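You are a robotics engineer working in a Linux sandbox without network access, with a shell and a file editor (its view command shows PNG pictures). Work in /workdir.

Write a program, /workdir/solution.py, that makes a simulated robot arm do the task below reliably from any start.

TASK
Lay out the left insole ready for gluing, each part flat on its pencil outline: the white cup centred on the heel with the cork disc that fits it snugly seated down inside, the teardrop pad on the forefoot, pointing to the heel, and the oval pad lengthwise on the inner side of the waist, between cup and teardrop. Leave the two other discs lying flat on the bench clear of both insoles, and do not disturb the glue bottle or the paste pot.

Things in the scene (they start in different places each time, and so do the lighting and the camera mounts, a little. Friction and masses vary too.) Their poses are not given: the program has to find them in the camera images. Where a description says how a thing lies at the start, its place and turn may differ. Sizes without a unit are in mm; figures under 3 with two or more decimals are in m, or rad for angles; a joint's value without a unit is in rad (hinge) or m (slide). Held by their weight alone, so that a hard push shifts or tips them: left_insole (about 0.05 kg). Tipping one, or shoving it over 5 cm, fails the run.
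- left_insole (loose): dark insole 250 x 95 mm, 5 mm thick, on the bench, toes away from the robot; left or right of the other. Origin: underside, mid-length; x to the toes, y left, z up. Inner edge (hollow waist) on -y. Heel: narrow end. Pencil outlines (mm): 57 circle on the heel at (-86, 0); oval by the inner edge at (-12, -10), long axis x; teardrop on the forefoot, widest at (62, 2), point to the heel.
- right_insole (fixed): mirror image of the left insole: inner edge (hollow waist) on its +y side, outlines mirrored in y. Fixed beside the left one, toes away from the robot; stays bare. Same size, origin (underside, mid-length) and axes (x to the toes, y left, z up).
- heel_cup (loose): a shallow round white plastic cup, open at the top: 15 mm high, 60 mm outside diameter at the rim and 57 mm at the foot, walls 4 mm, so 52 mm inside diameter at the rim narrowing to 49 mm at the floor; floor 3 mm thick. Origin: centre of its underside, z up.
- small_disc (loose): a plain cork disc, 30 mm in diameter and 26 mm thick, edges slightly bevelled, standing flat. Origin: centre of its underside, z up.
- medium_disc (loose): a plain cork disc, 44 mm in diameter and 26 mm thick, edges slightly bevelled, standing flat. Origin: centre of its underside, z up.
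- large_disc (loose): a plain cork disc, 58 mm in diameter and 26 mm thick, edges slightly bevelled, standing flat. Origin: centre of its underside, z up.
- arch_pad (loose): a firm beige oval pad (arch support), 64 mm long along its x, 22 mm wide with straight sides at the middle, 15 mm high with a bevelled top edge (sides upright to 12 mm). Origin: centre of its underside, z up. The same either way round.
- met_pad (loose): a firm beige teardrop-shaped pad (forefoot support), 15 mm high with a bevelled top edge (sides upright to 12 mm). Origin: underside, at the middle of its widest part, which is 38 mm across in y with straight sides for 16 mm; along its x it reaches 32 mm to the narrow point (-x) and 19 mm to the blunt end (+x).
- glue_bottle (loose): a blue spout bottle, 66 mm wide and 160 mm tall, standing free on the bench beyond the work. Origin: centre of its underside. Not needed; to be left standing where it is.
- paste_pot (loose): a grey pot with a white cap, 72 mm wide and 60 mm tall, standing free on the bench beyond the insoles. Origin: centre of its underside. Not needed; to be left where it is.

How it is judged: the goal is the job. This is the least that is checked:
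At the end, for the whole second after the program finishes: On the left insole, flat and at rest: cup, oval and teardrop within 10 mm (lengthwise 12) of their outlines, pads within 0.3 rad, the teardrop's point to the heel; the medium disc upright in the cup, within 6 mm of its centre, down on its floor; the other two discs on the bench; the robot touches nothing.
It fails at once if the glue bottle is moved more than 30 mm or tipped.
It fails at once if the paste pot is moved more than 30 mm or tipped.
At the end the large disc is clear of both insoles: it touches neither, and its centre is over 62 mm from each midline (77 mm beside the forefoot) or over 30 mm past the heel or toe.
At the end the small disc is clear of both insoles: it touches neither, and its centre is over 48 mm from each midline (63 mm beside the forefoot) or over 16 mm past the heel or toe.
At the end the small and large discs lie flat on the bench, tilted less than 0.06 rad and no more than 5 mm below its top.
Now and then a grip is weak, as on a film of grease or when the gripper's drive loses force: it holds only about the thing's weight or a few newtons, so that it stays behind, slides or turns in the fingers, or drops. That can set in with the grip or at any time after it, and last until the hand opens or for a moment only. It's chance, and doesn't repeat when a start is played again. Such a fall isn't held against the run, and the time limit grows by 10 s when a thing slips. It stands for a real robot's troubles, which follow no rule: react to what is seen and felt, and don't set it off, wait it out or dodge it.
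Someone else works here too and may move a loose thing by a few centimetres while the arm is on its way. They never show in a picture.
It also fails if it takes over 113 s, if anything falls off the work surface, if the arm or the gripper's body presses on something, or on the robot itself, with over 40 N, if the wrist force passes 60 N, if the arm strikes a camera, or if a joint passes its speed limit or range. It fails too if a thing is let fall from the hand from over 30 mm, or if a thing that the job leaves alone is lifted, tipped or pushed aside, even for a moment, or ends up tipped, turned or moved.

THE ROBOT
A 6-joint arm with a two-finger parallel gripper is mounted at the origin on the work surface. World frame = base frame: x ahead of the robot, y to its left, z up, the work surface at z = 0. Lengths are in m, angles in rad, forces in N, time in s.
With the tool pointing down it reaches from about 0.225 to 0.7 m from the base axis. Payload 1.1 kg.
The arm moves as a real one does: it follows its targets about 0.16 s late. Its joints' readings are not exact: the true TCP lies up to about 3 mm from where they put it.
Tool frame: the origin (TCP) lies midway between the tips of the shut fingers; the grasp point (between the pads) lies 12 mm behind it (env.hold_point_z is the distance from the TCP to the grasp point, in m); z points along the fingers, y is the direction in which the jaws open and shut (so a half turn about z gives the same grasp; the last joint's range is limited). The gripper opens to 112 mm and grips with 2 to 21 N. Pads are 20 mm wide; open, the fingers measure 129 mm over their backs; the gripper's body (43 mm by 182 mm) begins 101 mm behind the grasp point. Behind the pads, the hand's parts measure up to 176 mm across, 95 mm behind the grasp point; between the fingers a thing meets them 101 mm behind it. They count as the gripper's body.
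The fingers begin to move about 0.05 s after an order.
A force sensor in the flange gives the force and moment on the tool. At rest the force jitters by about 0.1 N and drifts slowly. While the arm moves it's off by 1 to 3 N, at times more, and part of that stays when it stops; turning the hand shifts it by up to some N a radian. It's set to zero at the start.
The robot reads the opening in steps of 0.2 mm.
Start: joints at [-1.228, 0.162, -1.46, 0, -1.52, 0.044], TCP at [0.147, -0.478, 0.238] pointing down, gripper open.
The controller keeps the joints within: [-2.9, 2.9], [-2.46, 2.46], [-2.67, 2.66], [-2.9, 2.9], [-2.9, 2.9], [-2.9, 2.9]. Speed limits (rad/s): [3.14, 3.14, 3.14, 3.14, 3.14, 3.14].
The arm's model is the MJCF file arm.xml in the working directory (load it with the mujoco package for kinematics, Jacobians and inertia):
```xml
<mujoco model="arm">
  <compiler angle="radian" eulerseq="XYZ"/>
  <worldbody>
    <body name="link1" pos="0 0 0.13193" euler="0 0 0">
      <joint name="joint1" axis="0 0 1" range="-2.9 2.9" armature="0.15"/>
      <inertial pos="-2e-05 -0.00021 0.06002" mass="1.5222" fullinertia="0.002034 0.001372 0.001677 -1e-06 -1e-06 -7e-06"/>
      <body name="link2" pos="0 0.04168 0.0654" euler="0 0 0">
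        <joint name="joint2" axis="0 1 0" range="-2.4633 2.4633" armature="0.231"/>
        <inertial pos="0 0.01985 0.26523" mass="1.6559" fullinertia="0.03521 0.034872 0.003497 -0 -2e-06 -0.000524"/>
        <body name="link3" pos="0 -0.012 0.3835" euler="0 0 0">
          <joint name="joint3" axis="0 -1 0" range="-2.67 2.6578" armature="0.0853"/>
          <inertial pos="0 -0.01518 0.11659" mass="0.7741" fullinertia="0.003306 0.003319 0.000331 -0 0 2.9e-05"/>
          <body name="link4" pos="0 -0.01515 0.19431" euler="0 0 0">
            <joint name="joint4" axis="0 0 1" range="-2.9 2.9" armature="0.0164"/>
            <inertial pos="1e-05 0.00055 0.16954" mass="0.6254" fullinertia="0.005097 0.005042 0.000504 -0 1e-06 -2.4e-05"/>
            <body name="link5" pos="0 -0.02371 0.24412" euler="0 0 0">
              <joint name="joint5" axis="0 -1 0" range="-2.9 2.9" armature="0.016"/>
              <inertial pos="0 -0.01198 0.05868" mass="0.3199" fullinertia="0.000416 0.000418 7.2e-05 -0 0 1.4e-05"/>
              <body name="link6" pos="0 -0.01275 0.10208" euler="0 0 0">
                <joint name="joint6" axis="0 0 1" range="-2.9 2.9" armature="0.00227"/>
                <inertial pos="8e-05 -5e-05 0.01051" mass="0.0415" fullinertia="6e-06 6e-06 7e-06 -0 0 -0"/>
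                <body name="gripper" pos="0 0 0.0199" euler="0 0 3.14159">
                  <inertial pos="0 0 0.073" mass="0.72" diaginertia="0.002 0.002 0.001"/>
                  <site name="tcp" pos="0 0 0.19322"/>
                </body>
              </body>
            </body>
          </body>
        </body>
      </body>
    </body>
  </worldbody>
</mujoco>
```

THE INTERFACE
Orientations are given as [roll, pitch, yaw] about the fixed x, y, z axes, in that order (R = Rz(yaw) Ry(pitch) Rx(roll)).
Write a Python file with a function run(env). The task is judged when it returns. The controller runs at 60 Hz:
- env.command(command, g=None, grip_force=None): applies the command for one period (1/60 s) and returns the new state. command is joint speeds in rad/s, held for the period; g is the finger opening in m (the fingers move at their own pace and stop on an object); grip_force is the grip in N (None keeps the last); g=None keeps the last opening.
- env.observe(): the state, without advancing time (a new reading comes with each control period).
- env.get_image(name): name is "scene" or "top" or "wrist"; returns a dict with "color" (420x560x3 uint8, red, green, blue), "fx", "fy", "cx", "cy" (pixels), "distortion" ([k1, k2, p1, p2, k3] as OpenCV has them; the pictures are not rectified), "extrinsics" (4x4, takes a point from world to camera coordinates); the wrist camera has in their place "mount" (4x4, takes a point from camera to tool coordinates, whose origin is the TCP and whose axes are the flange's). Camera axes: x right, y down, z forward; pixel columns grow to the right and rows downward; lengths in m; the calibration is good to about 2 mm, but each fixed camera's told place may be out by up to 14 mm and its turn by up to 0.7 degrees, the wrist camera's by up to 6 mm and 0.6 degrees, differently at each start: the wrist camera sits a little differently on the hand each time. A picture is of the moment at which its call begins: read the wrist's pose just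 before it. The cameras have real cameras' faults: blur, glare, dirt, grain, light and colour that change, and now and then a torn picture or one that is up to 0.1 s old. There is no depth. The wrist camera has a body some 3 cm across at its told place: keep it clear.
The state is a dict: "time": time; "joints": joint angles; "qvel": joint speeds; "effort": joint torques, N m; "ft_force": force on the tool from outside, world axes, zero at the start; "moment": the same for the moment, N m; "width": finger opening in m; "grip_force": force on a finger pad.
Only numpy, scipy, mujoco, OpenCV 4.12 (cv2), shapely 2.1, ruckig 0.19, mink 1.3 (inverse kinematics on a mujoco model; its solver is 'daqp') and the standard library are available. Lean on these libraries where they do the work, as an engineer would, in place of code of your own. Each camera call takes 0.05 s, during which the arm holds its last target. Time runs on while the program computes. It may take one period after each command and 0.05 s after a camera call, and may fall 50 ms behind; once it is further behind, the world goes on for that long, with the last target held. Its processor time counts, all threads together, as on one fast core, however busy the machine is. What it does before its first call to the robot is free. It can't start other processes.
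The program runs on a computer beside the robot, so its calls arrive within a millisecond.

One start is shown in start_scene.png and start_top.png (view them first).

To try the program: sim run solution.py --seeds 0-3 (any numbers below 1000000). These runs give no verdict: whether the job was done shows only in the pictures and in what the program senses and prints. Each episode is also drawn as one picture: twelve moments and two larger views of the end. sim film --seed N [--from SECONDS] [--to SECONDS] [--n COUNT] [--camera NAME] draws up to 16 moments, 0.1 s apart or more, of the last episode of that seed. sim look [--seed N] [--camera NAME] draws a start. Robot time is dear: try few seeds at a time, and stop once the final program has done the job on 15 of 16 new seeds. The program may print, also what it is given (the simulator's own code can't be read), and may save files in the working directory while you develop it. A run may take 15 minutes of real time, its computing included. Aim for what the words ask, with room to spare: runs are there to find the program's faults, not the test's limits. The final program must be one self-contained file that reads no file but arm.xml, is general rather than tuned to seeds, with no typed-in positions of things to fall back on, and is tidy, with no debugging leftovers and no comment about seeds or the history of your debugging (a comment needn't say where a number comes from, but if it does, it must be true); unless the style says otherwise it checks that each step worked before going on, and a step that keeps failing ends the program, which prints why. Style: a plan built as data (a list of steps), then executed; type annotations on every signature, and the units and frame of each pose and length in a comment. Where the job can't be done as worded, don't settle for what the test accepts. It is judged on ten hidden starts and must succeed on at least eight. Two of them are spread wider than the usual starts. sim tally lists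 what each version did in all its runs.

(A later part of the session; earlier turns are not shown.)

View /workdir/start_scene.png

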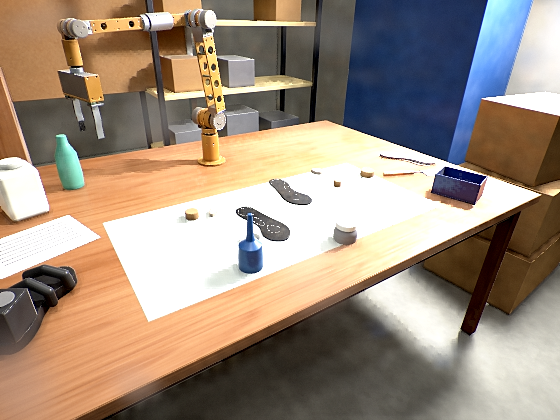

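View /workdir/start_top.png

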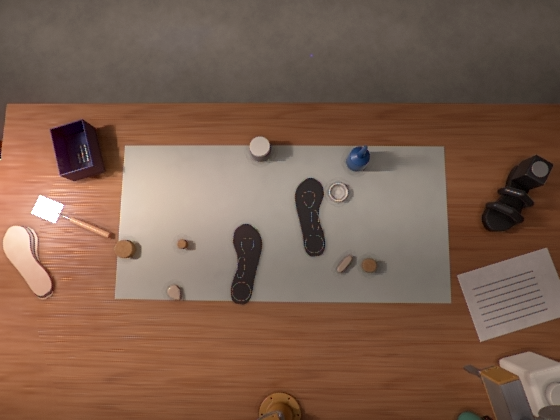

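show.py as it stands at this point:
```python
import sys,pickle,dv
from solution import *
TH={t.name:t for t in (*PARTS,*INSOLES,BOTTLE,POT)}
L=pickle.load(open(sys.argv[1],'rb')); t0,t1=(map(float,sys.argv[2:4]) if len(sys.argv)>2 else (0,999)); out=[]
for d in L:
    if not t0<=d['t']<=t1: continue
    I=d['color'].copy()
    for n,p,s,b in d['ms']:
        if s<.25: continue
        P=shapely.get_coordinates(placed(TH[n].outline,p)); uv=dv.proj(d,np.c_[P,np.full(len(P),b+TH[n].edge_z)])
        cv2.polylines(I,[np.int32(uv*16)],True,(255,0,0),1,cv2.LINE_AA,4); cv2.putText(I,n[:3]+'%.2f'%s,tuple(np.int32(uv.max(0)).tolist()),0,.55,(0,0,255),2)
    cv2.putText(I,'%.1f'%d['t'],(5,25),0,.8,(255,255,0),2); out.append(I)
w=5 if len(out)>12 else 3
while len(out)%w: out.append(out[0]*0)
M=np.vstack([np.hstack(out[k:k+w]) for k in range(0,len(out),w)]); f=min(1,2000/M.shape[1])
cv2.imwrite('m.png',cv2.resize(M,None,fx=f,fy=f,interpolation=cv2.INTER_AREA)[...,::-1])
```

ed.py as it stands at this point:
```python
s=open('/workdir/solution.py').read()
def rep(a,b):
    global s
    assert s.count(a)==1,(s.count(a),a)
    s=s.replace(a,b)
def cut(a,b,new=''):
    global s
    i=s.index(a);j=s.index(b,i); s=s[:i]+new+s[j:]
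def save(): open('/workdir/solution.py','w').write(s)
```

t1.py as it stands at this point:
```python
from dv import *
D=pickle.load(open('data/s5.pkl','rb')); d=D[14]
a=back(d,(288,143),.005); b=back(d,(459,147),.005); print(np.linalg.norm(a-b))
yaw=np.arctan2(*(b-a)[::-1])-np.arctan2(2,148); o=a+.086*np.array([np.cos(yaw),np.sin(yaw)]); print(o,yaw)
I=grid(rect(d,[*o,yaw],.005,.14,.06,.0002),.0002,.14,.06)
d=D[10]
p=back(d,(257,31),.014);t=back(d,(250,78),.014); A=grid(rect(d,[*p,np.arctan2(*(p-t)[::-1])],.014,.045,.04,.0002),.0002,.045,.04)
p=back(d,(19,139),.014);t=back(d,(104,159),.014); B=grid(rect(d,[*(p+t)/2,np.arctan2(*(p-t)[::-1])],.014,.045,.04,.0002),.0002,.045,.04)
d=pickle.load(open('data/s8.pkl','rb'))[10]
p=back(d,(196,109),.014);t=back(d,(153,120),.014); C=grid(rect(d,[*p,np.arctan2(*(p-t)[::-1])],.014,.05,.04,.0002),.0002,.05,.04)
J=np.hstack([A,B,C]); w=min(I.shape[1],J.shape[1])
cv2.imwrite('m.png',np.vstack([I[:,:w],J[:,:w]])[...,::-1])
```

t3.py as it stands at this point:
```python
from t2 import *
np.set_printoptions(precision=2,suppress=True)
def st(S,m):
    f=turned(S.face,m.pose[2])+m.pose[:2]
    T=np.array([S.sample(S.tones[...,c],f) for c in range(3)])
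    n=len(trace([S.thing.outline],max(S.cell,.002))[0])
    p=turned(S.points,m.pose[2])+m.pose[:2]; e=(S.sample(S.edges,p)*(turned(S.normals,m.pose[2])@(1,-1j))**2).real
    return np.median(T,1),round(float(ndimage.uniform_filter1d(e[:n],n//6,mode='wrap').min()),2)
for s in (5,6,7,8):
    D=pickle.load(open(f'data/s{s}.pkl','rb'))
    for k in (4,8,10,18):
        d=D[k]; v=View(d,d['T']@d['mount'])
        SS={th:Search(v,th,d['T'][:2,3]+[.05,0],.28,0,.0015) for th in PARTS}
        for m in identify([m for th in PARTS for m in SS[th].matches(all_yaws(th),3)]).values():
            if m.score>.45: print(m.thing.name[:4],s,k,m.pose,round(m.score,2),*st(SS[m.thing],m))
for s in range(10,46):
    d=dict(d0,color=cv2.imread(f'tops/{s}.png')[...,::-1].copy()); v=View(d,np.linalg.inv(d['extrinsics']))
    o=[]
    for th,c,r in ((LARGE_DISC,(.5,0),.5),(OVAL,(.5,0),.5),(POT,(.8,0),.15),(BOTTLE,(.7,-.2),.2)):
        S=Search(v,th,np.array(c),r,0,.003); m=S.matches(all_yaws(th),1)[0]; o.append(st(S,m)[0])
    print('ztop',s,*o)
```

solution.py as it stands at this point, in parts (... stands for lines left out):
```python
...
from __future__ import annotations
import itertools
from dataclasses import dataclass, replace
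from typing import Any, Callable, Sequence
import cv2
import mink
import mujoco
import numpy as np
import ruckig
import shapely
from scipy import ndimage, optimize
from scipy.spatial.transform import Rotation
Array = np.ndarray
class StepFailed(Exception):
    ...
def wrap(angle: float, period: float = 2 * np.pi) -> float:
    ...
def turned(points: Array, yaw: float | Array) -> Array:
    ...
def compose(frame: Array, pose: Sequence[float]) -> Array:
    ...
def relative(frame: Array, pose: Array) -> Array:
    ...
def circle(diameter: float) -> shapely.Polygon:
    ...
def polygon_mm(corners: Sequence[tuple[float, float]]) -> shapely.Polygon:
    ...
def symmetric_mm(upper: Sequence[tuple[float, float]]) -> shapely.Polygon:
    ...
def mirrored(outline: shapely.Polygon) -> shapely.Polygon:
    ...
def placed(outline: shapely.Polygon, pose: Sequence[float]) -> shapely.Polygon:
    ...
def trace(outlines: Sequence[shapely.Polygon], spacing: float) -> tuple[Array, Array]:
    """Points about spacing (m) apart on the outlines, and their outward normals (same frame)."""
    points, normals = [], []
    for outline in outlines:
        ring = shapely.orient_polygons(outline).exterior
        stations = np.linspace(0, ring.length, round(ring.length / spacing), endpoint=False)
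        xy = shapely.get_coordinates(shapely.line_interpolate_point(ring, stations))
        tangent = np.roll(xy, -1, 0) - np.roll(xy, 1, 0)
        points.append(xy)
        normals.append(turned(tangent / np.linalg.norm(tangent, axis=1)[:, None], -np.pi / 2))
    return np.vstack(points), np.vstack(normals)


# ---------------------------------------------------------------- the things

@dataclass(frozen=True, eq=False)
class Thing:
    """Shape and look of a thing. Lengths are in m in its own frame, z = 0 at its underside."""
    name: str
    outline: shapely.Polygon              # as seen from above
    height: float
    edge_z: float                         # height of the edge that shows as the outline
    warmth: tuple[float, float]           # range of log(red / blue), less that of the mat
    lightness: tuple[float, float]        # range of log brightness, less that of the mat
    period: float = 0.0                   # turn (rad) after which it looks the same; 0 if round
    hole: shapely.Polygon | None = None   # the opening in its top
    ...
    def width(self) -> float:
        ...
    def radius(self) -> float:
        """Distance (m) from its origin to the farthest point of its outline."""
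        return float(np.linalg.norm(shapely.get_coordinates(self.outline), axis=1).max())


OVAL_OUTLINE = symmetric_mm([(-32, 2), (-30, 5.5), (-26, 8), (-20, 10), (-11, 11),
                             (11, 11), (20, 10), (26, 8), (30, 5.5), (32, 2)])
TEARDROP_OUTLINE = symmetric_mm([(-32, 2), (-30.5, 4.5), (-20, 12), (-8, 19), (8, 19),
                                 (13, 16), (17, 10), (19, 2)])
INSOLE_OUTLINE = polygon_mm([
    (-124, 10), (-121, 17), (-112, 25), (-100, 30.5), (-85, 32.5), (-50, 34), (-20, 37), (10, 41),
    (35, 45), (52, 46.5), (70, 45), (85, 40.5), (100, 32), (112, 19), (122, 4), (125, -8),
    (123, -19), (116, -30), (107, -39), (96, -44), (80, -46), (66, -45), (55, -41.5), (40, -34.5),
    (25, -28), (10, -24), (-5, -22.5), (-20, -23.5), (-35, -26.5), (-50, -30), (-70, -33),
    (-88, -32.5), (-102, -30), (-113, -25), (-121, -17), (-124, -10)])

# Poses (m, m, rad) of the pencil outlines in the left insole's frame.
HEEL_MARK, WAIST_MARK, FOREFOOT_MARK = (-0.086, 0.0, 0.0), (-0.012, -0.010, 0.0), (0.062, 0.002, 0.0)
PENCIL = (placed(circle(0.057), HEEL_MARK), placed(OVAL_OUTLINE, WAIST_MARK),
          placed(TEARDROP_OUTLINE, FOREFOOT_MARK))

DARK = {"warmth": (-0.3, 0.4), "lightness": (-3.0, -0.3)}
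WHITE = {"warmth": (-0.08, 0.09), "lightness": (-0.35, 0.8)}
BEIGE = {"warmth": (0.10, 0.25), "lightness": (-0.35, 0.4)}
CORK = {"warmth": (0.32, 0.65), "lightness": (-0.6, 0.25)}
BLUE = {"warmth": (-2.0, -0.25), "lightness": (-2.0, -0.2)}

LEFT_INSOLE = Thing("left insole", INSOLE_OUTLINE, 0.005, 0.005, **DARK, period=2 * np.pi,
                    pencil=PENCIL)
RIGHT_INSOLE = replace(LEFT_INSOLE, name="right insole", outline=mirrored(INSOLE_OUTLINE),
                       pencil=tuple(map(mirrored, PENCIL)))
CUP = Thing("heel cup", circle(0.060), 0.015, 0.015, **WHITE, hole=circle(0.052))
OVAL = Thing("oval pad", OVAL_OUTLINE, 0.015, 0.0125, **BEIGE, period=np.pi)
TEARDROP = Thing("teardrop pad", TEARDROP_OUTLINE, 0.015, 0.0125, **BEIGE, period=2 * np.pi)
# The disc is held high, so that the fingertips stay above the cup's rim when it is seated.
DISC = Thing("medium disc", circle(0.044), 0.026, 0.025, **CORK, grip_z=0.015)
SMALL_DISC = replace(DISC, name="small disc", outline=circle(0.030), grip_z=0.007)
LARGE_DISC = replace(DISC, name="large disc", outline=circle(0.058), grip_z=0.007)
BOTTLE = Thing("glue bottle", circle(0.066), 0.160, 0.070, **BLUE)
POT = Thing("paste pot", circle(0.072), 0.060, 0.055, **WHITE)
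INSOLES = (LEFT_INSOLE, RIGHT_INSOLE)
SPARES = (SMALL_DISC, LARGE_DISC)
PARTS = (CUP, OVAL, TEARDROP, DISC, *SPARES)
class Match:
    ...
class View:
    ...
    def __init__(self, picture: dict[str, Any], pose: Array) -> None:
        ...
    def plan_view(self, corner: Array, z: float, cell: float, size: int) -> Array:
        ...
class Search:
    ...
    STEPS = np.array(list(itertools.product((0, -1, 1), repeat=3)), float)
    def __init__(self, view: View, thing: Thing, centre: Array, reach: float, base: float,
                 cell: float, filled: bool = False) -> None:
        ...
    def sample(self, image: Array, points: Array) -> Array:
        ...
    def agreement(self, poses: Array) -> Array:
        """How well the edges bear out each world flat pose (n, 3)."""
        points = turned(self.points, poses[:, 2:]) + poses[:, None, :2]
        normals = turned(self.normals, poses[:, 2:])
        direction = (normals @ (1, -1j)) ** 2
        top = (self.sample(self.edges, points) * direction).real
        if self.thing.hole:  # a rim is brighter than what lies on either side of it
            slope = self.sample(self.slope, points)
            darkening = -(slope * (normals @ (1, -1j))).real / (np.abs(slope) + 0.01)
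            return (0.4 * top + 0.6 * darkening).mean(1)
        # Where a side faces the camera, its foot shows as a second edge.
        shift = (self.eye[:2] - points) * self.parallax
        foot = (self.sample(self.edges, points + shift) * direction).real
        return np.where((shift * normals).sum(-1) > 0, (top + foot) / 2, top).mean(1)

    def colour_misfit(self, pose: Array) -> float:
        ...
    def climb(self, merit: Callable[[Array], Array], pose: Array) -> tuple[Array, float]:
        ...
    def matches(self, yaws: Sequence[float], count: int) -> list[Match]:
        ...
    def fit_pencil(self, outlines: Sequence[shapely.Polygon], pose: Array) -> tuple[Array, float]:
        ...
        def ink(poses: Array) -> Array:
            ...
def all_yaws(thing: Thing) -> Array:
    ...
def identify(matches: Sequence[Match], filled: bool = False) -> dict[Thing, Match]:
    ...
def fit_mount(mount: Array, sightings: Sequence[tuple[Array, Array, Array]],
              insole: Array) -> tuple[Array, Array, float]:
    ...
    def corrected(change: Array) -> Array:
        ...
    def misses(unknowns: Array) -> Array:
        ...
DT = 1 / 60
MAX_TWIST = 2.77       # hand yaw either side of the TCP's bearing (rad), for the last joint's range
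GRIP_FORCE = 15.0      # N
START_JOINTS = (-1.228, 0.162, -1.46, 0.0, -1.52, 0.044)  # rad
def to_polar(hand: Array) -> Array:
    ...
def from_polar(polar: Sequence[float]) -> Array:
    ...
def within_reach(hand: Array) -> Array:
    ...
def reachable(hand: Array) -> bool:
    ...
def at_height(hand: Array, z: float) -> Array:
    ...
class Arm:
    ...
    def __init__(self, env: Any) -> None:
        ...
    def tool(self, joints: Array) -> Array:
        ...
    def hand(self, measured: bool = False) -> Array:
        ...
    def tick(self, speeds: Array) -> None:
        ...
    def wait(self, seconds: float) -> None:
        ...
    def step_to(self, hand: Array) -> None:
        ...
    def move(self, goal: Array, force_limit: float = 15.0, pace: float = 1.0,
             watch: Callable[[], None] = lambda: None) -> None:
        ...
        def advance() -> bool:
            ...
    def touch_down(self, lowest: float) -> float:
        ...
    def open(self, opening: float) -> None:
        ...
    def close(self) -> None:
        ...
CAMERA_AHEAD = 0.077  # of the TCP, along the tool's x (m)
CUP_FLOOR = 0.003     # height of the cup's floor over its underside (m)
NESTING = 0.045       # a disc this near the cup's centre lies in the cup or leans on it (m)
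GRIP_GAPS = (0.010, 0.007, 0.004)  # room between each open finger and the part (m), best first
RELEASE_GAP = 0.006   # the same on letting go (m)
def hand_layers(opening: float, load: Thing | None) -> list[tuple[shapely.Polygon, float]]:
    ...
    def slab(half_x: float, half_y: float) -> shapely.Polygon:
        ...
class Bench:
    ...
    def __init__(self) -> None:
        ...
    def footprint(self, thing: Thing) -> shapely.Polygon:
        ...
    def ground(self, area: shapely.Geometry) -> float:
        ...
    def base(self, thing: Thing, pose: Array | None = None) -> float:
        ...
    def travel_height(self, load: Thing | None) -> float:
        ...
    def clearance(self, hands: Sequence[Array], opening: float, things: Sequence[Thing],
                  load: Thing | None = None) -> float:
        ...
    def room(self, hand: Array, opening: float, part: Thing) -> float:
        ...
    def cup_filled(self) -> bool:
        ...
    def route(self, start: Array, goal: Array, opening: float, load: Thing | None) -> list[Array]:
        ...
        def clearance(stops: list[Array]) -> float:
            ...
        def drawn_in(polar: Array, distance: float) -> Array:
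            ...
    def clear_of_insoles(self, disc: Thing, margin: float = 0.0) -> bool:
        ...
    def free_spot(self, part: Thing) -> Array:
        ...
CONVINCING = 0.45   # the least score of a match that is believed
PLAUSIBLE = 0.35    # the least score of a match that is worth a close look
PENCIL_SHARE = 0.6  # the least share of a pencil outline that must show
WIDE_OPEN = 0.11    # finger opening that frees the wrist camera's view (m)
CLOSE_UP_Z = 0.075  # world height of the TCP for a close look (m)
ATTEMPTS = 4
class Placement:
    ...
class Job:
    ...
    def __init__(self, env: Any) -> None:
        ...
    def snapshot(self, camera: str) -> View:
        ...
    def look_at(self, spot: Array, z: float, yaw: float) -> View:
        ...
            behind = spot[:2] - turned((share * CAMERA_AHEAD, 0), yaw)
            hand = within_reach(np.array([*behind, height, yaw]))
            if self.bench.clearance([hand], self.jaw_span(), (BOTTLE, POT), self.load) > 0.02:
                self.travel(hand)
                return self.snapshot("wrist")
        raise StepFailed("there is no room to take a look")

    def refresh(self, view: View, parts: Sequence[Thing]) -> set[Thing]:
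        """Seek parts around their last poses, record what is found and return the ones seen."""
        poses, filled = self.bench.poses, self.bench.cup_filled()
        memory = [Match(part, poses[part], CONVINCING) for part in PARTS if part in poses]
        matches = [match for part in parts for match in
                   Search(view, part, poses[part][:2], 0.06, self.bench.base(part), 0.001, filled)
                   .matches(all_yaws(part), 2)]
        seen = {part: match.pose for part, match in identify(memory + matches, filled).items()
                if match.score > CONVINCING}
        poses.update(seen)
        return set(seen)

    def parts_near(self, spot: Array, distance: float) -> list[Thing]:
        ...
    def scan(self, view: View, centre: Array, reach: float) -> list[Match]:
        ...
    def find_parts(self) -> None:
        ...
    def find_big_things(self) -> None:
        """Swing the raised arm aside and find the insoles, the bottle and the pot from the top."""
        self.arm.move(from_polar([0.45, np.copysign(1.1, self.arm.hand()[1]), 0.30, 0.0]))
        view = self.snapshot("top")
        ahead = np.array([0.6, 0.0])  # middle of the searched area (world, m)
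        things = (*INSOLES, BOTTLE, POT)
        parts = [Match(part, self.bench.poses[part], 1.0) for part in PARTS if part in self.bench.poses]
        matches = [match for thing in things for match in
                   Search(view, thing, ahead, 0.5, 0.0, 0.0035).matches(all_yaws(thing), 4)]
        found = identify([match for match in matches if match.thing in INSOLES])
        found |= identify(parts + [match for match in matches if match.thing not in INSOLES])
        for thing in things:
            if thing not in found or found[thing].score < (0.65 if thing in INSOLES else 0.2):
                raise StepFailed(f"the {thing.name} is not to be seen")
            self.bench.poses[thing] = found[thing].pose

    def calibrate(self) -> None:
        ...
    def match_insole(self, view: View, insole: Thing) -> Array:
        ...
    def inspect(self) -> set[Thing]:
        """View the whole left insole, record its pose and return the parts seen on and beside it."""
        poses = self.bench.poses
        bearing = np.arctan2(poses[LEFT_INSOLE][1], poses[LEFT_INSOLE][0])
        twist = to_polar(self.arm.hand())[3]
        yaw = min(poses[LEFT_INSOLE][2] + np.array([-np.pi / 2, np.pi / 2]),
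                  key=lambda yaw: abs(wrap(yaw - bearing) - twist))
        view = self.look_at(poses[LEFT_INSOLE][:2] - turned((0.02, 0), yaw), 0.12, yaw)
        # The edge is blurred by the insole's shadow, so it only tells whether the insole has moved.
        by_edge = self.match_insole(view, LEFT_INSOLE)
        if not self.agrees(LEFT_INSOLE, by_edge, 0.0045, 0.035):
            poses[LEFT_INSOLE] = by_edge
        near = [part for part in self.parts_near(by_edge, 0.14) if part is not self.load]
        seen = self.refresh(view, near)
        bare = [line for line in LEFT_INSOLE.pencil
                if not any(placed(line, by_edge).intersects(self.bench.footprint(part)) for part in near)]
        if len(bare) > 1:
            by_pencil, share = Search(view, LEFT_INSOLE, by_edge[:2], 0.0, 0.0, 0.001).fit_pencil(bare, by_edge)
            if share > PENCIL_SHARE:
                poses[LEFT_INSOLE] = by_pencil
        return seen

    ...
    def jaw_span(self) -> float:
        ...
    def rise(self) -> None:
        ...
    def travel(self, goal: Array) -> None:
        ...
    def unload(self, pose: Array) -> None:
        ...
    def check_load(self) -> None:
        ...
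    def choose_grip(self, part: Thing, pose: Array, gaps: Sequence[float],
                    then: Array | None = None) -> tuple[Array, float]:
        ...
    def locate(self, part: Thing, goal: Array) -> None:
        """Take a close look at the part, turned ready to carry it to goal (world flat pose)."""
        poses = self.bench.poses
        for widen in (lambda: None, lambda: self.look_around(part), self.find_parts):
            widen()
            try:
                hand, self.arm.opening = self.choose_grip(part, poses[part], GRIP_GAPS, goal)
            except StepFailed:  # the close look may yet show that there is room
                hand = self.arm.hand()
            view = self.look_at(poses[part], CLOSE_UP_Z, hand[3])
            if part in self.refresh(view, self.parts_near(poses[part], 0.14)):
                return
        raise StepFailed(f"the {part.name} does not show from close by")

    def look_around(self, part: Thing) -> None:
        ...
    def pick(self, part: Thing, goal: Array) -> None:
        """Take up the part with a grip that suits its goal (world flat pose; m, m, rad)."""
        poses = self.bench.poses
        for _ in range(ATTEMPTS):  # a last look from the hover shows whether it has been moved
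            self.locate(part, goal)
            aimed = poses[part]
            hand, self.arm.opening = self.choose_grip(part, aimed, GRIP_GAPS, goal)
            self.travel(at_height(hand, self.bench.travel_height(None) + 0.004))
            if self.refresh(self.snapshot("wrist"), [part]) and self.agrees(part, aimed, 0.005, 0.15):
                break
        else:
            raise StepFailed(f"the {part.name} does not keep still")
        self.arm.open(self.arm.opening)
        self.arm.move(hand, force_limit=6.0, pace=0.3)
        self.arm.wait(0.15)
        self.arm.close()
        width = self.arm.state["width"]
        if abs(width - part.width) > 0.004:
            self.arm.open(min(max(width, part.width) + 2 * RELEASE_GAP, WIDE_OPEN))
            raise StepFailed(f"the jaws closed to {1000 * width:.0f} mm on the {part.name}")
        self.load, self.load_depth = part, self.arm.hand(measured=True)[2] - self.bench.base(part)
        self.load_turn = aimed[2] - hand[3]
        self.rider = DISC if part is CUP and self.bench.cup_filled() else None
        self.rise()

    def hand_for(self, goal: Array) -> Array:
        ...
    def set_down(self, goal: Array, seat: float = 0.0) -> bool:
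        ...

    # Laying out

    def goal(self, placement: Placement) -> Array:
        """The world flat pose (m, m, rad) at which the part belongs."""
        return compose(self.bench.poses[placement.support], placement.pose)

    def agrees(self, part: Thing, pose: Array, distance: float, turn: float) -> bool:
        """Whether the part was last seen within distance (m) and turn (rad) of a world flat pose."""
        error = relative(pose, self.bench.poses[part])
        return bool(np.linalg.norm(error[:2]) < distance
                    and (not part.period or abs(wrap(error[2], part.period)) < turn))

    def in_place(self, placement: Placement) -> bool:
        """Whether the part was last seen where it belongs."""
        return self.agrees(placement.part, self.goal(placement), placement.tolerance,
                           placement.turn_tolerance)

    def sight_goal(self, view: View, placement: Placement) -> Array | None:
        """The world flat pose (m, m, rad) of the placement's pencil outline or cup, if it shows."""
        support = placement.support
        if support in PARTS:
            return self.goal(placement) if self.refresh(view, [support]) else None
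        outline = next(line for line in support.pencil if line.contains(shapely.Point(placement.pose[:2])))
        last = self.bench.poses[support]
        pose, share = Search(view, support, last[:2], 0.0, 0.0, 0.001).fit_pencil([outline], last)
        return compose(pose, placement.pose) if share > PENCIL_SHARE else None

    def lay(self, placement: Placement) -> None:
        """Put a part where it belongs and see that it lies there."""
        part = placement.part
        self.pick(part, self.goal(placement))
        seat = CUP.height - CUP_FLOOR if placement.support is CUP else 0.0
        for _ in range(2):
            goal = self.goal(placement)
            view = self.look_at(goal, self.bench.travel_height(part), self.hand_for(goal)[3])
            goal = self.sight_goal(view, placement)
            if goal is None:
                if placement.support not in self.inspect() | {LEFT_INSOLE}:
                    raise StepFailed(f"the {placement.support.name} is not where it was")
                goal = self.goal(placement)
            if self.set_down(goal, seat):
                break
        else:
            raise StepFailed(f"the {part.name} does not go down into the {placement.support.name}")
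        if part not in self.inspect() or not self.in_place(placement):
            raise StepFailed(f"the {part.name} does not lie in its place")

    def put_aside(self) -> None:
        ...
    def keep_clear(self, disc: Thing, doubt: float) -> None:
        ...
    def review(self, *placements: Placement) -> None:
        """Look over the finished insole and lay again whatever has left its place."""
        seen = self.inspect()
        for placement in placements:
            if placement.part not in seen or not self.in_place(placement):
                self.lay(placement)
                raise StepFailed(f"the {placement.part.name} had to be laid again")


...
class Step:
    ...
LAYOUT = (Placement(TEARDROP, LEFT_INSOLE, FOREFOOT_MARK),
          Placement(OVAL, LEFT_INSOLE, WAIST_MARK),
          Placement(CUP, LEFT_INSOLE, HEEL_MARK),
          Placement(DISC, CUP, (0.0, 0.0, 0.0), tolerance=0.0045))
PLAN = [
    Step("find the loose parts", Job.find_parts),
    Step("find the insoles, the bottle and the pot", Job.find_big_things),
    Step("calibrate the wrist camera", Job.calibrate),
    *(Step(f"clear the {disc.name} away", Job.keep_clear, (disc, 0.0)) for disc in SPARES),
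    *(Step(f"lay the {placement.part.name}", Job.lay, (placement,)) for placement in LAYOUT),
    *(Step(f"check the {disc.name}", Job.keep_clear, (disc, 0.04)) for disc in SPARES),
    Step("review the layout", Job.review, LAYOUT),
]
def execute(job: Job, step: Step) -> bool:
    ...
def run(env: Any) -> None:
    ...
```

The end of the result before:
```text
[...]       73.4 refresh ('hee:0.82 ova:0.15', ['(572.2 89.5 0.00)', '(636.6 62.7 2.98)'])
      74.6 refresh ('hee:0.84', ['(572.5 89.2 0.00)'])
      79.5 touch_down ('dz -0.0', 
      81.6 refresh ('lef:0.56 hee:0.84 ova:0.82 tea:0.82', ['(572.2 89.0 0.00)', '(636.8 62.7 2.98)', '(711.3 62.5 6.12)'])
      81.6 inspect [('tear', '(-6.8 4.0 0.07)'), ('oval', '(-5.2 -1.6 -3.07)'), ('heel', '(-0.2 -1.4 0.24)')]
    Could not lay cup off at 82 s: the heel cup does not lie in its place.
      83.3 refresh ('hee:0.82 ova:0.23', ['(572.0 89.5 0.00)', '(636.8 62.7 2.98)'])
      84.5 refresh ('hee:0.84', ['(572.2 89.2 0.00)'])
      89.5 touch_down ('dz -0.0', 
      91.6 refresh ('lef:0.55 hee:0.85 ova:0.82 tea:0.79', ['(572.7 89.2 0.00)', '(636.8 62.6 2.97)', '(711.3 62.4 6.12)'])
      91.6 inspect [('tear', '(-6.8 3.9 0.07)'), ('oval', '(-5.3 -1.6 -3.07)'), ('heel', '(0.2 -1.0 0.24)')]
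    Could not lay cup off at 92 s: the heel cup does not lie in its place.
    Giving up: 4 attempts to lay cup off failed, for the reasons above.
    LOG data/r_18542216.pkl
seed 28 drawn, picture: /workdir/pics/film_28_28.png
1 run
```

```bash
cd /workdir; python show.py data/r_18542216.pkl 27 62
```

View /workdir/m.png

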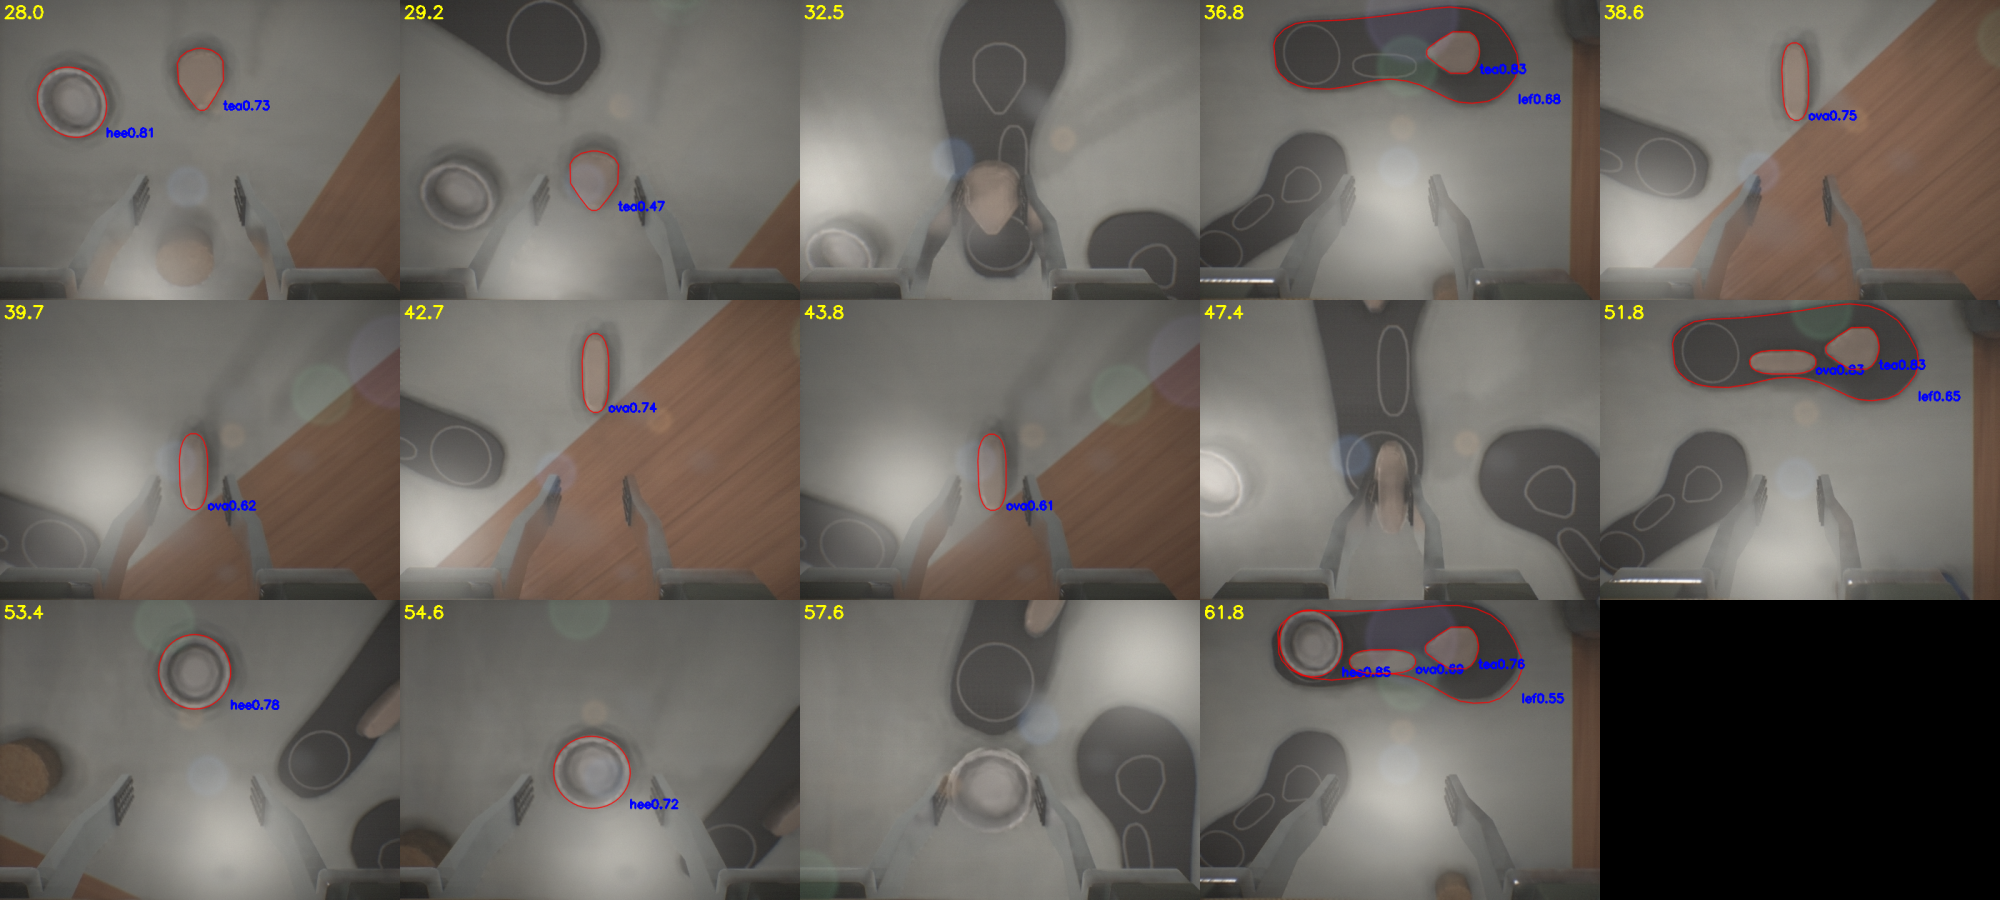

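```bash
cd /workdir; python - <<'E'
from ed import *
rep('''    hole: shapely''','''    contrast: int = 0                     # 1 if always lighter than its surroundings, -1 if darker
    hole: shapely''')
rep("        if self.thing.hole:  # a rim is brighter than what lies on either side of it\n","        if self.thing.contrast:\n")
rep("0.6 * darkening","0.6 * self.thing.contrast * darkening")
rep("                    pencil=PENCIL)","                    contrast=-1, pencil=PENCIL)")
rep("**WHITE, hole=","**WHITE, contrast=1, hole=")
rep('"lightness": (-0.35, 0.4)','"lightness": (-0.42, 0.4)')
rep("poses[LEFT_INSOLE][:2] - turned((0.02, 0), yaw)","poses[LEFT_INSOLE][:2] + turned((0.02, 0), yaw)")
rep("(0.65 if thing in INSOLES","(0.6 if thing in INSOLES")
rep('''        for widen in (lambda: None, lambda: self.look_around(part), self.find_parts):
''','''        # Each new look follows a wider search and is taken from further aside (m), to shift any glare.
        for widen, aside in ((lambda: None, 0.0), (lambda: self.look_around(part), 0.03),
                             (self.find_parts, -0.03)):
''')
rep("view = self.look_at(poses[part], CLOSE_UP_Z, hand[3])","view = self.look_at(poses[part][:2] + turned((0, aside), hand[3]), CLOSE_UP_Z, hand[3])")
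cut("        for _ in range(ATTEMPTS):  # a last look","        else:\n            raise StepFailed(f\"the {part.name} does not keep",'''        aimed = None
        for _ in range(ATTEMPTS):  # two looks in a row must agree, as someone may move the part
            self.locate(part, goal)
            confirmed = aimed is not None and coincide(part, aimed, poses[part], 0.003, 0.1)
            aimed = poses[part]
            hand, self.arm.opening = self.choose_grip(part, aimed, GRIP_GAPS, goal)
            self.travel(at_height(hand, self.bench.travel_height(None) + 0.004))
            glimpse = self.seek(self.snapshot("wrist"), part)[0]
            if confirmed or (glimpse.score > PLAUSIBLE and coincide(part, aimed, glimpse.pose, 0.005, 0.15)):
                break
''')
rep('''        matches = [match for part in parts for match in
                   Search(view, part, poses[part][:2], 0.06, self.bench.base(part), 0.001, filled)
                   .matches(all_yaws(part), 2)]
''','''        matches = [match for part in parts for match in self.seek(view, part)]
''')
rep('''    def refresh(''','''    def seek(self, view: View, part: Thing) -> list[Match]:
        """Fine matches of a part around its last pose, best first."""
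        return Search(view, part, self.bench.poses[part][:2], 0.06, self.bench.base(part), 0.001,
                      self.bench.cup_filled()).matches(all_yaws(part), 2)

    def refresh(''')
cut("    def agrees","    def sight_goal",'''    def in_place(self, placement: Placement, seen: set[Thing]) -> bool:
        """Whether the part lies where it belongs; takes a close look unless it was just seen."""
        part = placement.part
        if part not in seen:
            self.locate(part, self.goal(placement))
        return coincide(part, self.goal(placement), self.bench.poses[part], placement.tolerance,
                        placement.turn_tolerance)

''')
rep("self.agrees(LEFT_INSOLE, by_edge,","coincide(LEFT_INSOLE, poses[LEFT_INSOLE], by_edge,")
rep("if part not in self.inspect() or not self.in_place(placement):","if not self.in_place(placement, self.inspect()):")
rep("if placement.part not in seen or not self.in_place(placement):","if not self.in_place(placement, seen):")
rep('''*SPARES)
''','''*SPARES)


def coincide(thing: Thing, first: Array, second: Array, distance: float, turn: float) -> bool:
    """Whether two world flat poses of a thing are within distance (m) and turn (rad) of each other."""
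    error = relative(first, second)
    return bool(np.linalg.norm(error[:2]) < distance
                and (not thing.period or abs(wrap(error[2], thing.period)) < turn))
''')
save()
E
cat > t8.py <<'E'
from solution import *
import pickle
np.set_printoptions(precision=3,suppress=True)
for d in pickle.load(open('data/r_18542216.pkl','rb'))[5:]:
  for n,p,s,b in d['ms']:
    if n==LEFT_INSOLE.name:
      m=Search(View(d,np.linalg.inv(d['extrinsics'])),LEFT_INSOLE,p[:2],.06,0,.002).matches(p[2]+np.linspace(-.48,.48,25),2)[0]; print(p,round(s,2),m.pose,round(m.score,2))
d0=pickle.load(open('data/s5.pkl','rb'))[0]; o=[]
for s in range(10,46):
    v=View(dict(d0,color=cv2.imread(f'tops/{s}.png')[...,::-1].copy()),np.linalg.inv(d0['extrinsics']))
    for t in INSOLES:
      ms=Search(v,t,np.array([.6,0]),.5,0,.0035).matches(all_yaws(t),4); o.append((ms[0].score,max([m.score for m in ms if np.linalg.norm(m.pose[:2]-ms[0].pose[:2])>.02],default=0)))
print(np.min(o,0),np.max(o,0))
E
python t8.py; cat solution.py dbg_tail.py > dev.py; sim run dev.py --seeds 28,19,26,36,38,43 > o.txt; grep -v 'refresh\|sight_goal\|close\|inspect' o.txt | cut -c1-170 | sed 's/, \[.*$//'; grep -B1 'laid out' o.txt
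```

```text
[ 0.65   0.069 -0.164] 0.68 [ 0.65   0.069 -0.168] 0.78
[ 0.65   0.069 -0.172] 0.65 [ 0.651  0.069 -0.172] 0.74
[ 0.656  0.07  -0.24 ] 0.55 [ 0.651  0.069 -0.172] 0.66
[ 0.655  0.071 -0.228] 0.55 [ 0.65   0.069 -0.168] 0.65
[ 0.655  0.071 -0.228] 0.56 [ 0.65   0.069 -0.168] 0.66
[ 0.655  0.071 -0.228] 0.55 [ 0.65   0.069 -0.172] 0.65
[0.892 0.627] [0.947 0.738]
seed 28: ran (79.84 s, 4.64 s of it while the program computed)
  peaks (forces smoothed over 0.04 s; joint_speed as a share of its limit): {'wrist_N': 4.3, 'joint_speed': 0.73}
  printed:
      16.1 mount 9 [-2.1663  3.6065 -1.0867] [ 0.1423 -0.4257  0.2251] (5.3 -9.8 -0.01) miss 0.11
      24.5 touch_down ('dz 0.2', 15.0
      35.3 touch_down ('dz 0.2', 15.0
      45.8 touch_down ('dz -4.5', 11.3
    Could not lay the heel cup at 48 s: the heel cup does not lie in its place.
      56.1 touch_down ('dz -0.0', 14.9
    Could not lay the heel cup at 58 s: the heel cup does not lie in its place.
      66.2 touch_down ('dz -0.0', 15.0
    Could not lay the heel cup at 68 s: the heel cup does not lie in its place.
      76.1 touch_down ('dz -0.0', 15.0
    Could not lay the heel cup at 78 s: the heel cup does not lie in its place.
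    Giving up: 4 attempts to lay the heel cup failed, for the reasons above.
    LOG data/r_18999042.pkl
seed 19: ran (78.88 s, 4.82 s of it while the program computed)
  peaks (forces smoothed over 0.04 s; joint_speed as a share of its limit): {'wrist_N': 3.98, 'joint_speed': 0.73}
  printed:
      15.7 mount 9 [1.5826 3.3148 0.7869] [-0.0303 -0.2904  0.0068] (-10.0 -8.5 -0.00) miss 0.16
      24.1 touch_down ('dz 0.3', 15.0
      34.3 touch_down ('dz -0.1', 15.0
      45.1 touch_down ('dz -0.1', 15.0
    Could not lay the heel cup at 47 s: the heel cup does not lie in its place.
      55.2 touch_down ('dz -0.1', 15.0
    Could not lay the heel cup at 57 s: the heel cup does not lie in its place.
      65.3 touch_down ('dz -1.3', 15.0
    Could not lay the heel cup at 67 s: the heel cup does not lie in its place.
      75.2 touch_down ('dz -0.0', 15.0
    Could not lay the heel cup at 77 s: the heel cup does not lie in its place.
    Giving up: 4 attempts to lay the heel cup failed, for the reasons above.
    LOG data/r_18996052.pkl
seed 26: ran (72.95 s, 4.65 s of it while the program computed)
  peaks (forces smoothed over 0.04 s; joint_speed as a share of its limit): {'wrist_N': 3.96, 'joint_speed': 0.74}
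  printed:
      16.4 mount 9 [3.5559 1.2158 1.8934] [-0.2002  0.2585 -0.0851] (20.1 -3.3 0.01) miss 0.12
      25.2 touch_down ('dz -0.1', 15.0
      35.8 touch_down ('dz 0.1', 15.0
      46.9 touch_down ('dz -0.2', 15.0
    Could not lay the heel cup at 49 s: the heel cup does not lie in its place.
      57.0 touch_down ('dz 0.0', 15.0
      68.2 touch_down ('dz -0.1', 15.0
    The left insole is laid out.
    LOG data/r_18985305.pkl
seed 36: ran (61.58 s, 4.19 s of it while the program computed)
  peaks (forces smoothed over 0.04 s; joint_speed as a share of its limit): {'wrist_N': 3.88, 'joint_speed': 0.73}
  printed:
      15.9 mount 9 [-0.2535 -0.7117 -1.6608] [ 0.0757 -0.3878  0.0577] (4.6 9.1 0.01) miss 0.13
      24.4 touch_down ('dz 0.4', 15.0
      34.4 touch_down ('dz 0.1', 15.0
      46.2 touch_down ('dz -0.1', 15.0
      57.2 touch_down ('dz -0.2', 15.0
    The left insole is laid out.
    LOG data/r_18967972.pkl
seed 38: ran (66.37 s, 4.3 s of it while the program computed)
  peaks (forces smoothed over 0.04 s; joint_speed as a share of its limit): {'wrist_N': 4.65, 'joint_speed': 0.73}; upsets: ['heel_cup was moved 34 mm at 11.1 s']
  printed:
      16.4 mount 9 [ 2.4132 -0.5728  2.2517] [0.0113 0.0647 0.021 ] (-6.2 -7.6 0.01) miss 0.15
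      24.9 touch_down ('dz -0.2', 15.0
      35.6 touch_down ('dz -0.2', 15.0
    Could not lay the heel cup at 43 s: the heel cup slipped out of the hand.
      50.5 touch_down ('dz -0.0', 15.1
      61.9 touch_down ('dz -0.2', 15.0
    The left insole is laid out.
    LOG data/r_19057983.pkl
seed 43: ran (81.97 s, 4.92 s of it while the program computed)
  peaks (forces smoothed over 0.04 s; joint_speed as a share of its limit): {'wrist_N': 4.01, 'joint_speed': 0.75}
  printed:
      16.3 mount 9 [-4.0412  0.8415  1.6883] [ 0.1502 -0.264   0.1491] (4.1 -1.0 -0.00) miss 0.09
      24.9 touch_down ('dz 0.3', 15.0
      35.7 touch_down ('dz -0.1', 15.0
      45.8 touch_down ('dz -0.0', 15.0
    Could not lay the heel cup at 48 s: the heel cup does not lie in its place.
      55.9 touch_down ('dz 0.0', 15.0
    Could not lay the heel cup at 58 s: the heel cup does not lie in its place.
      66.0 touch_down ('dz -0.0', 15.0
      77.3 touch_down ('dz -0.2', 15.0
    The left insole is laid out.
    LOG data/r_19086062.pkl
seed 19 drawn, picture: /workdir/pics/film_34_19.png
seed 26 drawn, picture: /workdir/pics/film_34_26.png
seed 28 drawn, picture: /workdir/pics/film_34_28.png
seed 36 drawn, picture: /workdir/pics/film_34_36.png
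seed 38 drawn, picture: /workdir/pics/film_34_38.png
seed 43 drawn, picture: /workdir/pics/film_34_43.png
6 run
      71.3 inspect [('tear', '(1.6 1.0 -0.01)'), ('oval', '(1.8 0.8 0.02)'), ('heel', '(1.5 -0.5 -0.07)'), ('medi', '(1.8 1.0 0.00)')]
    The left insole is laid out.
--
      59.9 inspect [('tear', '(0.1 0.6 -0.01)'), ('oval', '(-0.3 0.9 0.01)'), ('heel', '(0.7 0.5 0.03)'), ('medi', '(1.7 1.0 0.00)')]
    The left insole is laid out.
--
      64.7 inspect [('tear', '(0.7 0.9 -0.01)'), ('oval', '(0.3 1.0 0.00)'), ('heel', '(-0.2 0.0 -0.05)'), ('medi', '(2.2 0.8 0.00)')]
    The left insole is laid out.
--
      80.3 inspect [('tear', '(0.7 1.5 -0.03)'), ('oval', '(1.2 3.9 -0.03)'), ('heel', '(1.4 5.4 -0.15)'), ('medi', '(1.2 1.3 0.00)')]
    The left insole is laid out.
```

```bash
cd /workdir; sed -n '/seed 19: ran/,/LOG/p' o.txt | grep -v touch | cut -c1-180 | sed -n 10,40p; python show.py data/r_18996052.pkl 36 58
```

View /workdir/m.png

```text
      27.8 refresh ('ova:0.80', ['(602.9 258.1 0.81)'])
      30.3 close (0.0219, 15.0)
      32.1 sight_goal (0.0 0.0 0.00)
      36.4 refresh ('lef:0.84 ova:0.89 tea:0.91', ['(581.9 20.2 2.98)', '(656.6 20.0 6.12)'])
      36.4 inspect [('tear', '(-0.4 0.7 -0.00)'), ('oval', '(-0.2 0.9 -3.14)')]
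      38.3 refresh ('hee:0.86 med:-0.95', ['(467.9 -332.8 0.00)', '(540.8 -427.7 0.00)'])
      40.8 close (0.0595, 15.0)
      42.9 sight_goal (0.1 -0.2 -0.01)
      47.2 refresh ('lef:0.77 hee:0.89 ova:0.89 tea:0.91', ['(511.6 41.4 0.00)', '(582.1 19.9 2.98)', '(656.8 20.2 6.12)'])
      47.2 inspect [('tear', '(0.7 1.1 -0.05)'), ('oval', '(0.6 4.1 3.09)'), ('heel', '(2.0 7.3 0.12)')]
    Could not lay the heel cup at 47 s: the heel cup does not lie in its place.
      48.9 refresh ('hee:0.89 ova:-0.28', ['(511.3 41.2 0.00)', '(582.1 19.9 2.98)'])
      51.5 close (0.0578, 15.0)
      53.0 sight_goal (1.1 6.4 -0.01)
      57.2 refresh ('lef:0.77 hee:0.89 ova:0.89 tea:0.91', ['(510.8 41.4 0.00)', '(582.0 20.1 2.98)', '(656.7 20.2 6.13)'])
      57.2 inspect [('tear', '(0.7 1.0 -0.04)'), ('oval', '(0.5 4.2 3.10)'), ('heel', '(1.3 7.1 0.12)')]
    Could not lay the heel cup at 57 s: the heel cup does not lie in its place.
      58.9 refresh ('hee:0.89 ova:-0.29', ['(510.5 40.9 0.00)', '(582.0 20.1 2.98)'])
      61.5 close (0.0578, 15.0)
      62.9 sight_goal (1.0 6.4 -0.02)
      67.3 refresh ('lef:0.76 hee:0.89 ova:0.89 tea:0.91', ['(510.7 41.4 0.00)', '(581.9 20.0 2.98)', '(656.7 20.1 6.12)'])
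      67.3 inspect [('tear', '(0.6 0.9 -0.05)'), ('oval', '(0.4 4.2 3.10)'), ('heel', '(1.1 7.1 0.12)')]
    Could not lay the heel cup at 67 s: the heel cup does not lie in its place.
      69.0 refresh ('hee:0.89 ova:-0.26', ['(510.4 40.9 0.00)', '(581.9 20.0 2.98)'])
      71.6 close (0.0578, 15.0)
      73.0 sight_goal (1.1 6.4 -0.01)
      77.2 refresh ('lef:0.77 hee:0.89 ova:0.89 tea:0.91', ['(510.8 41.4 0.00)', '(582.1 19.9 2.98)', '(656.9 20.3 6.12)'])
      77.2 inspect [('tear', '(0.8 1.1 -0.05)'), ('oval', '(0.6 4.1 3.10)'), ('heel', '(1.3 7.1 0.12)')]
    Could not lay the heel cup at 77 s: the heel cup does not lie in its place.
    Giving up: 4 attempts to lay the heel cup failed, for the reasons above.
    LOG data/r_18996052.pkl
```

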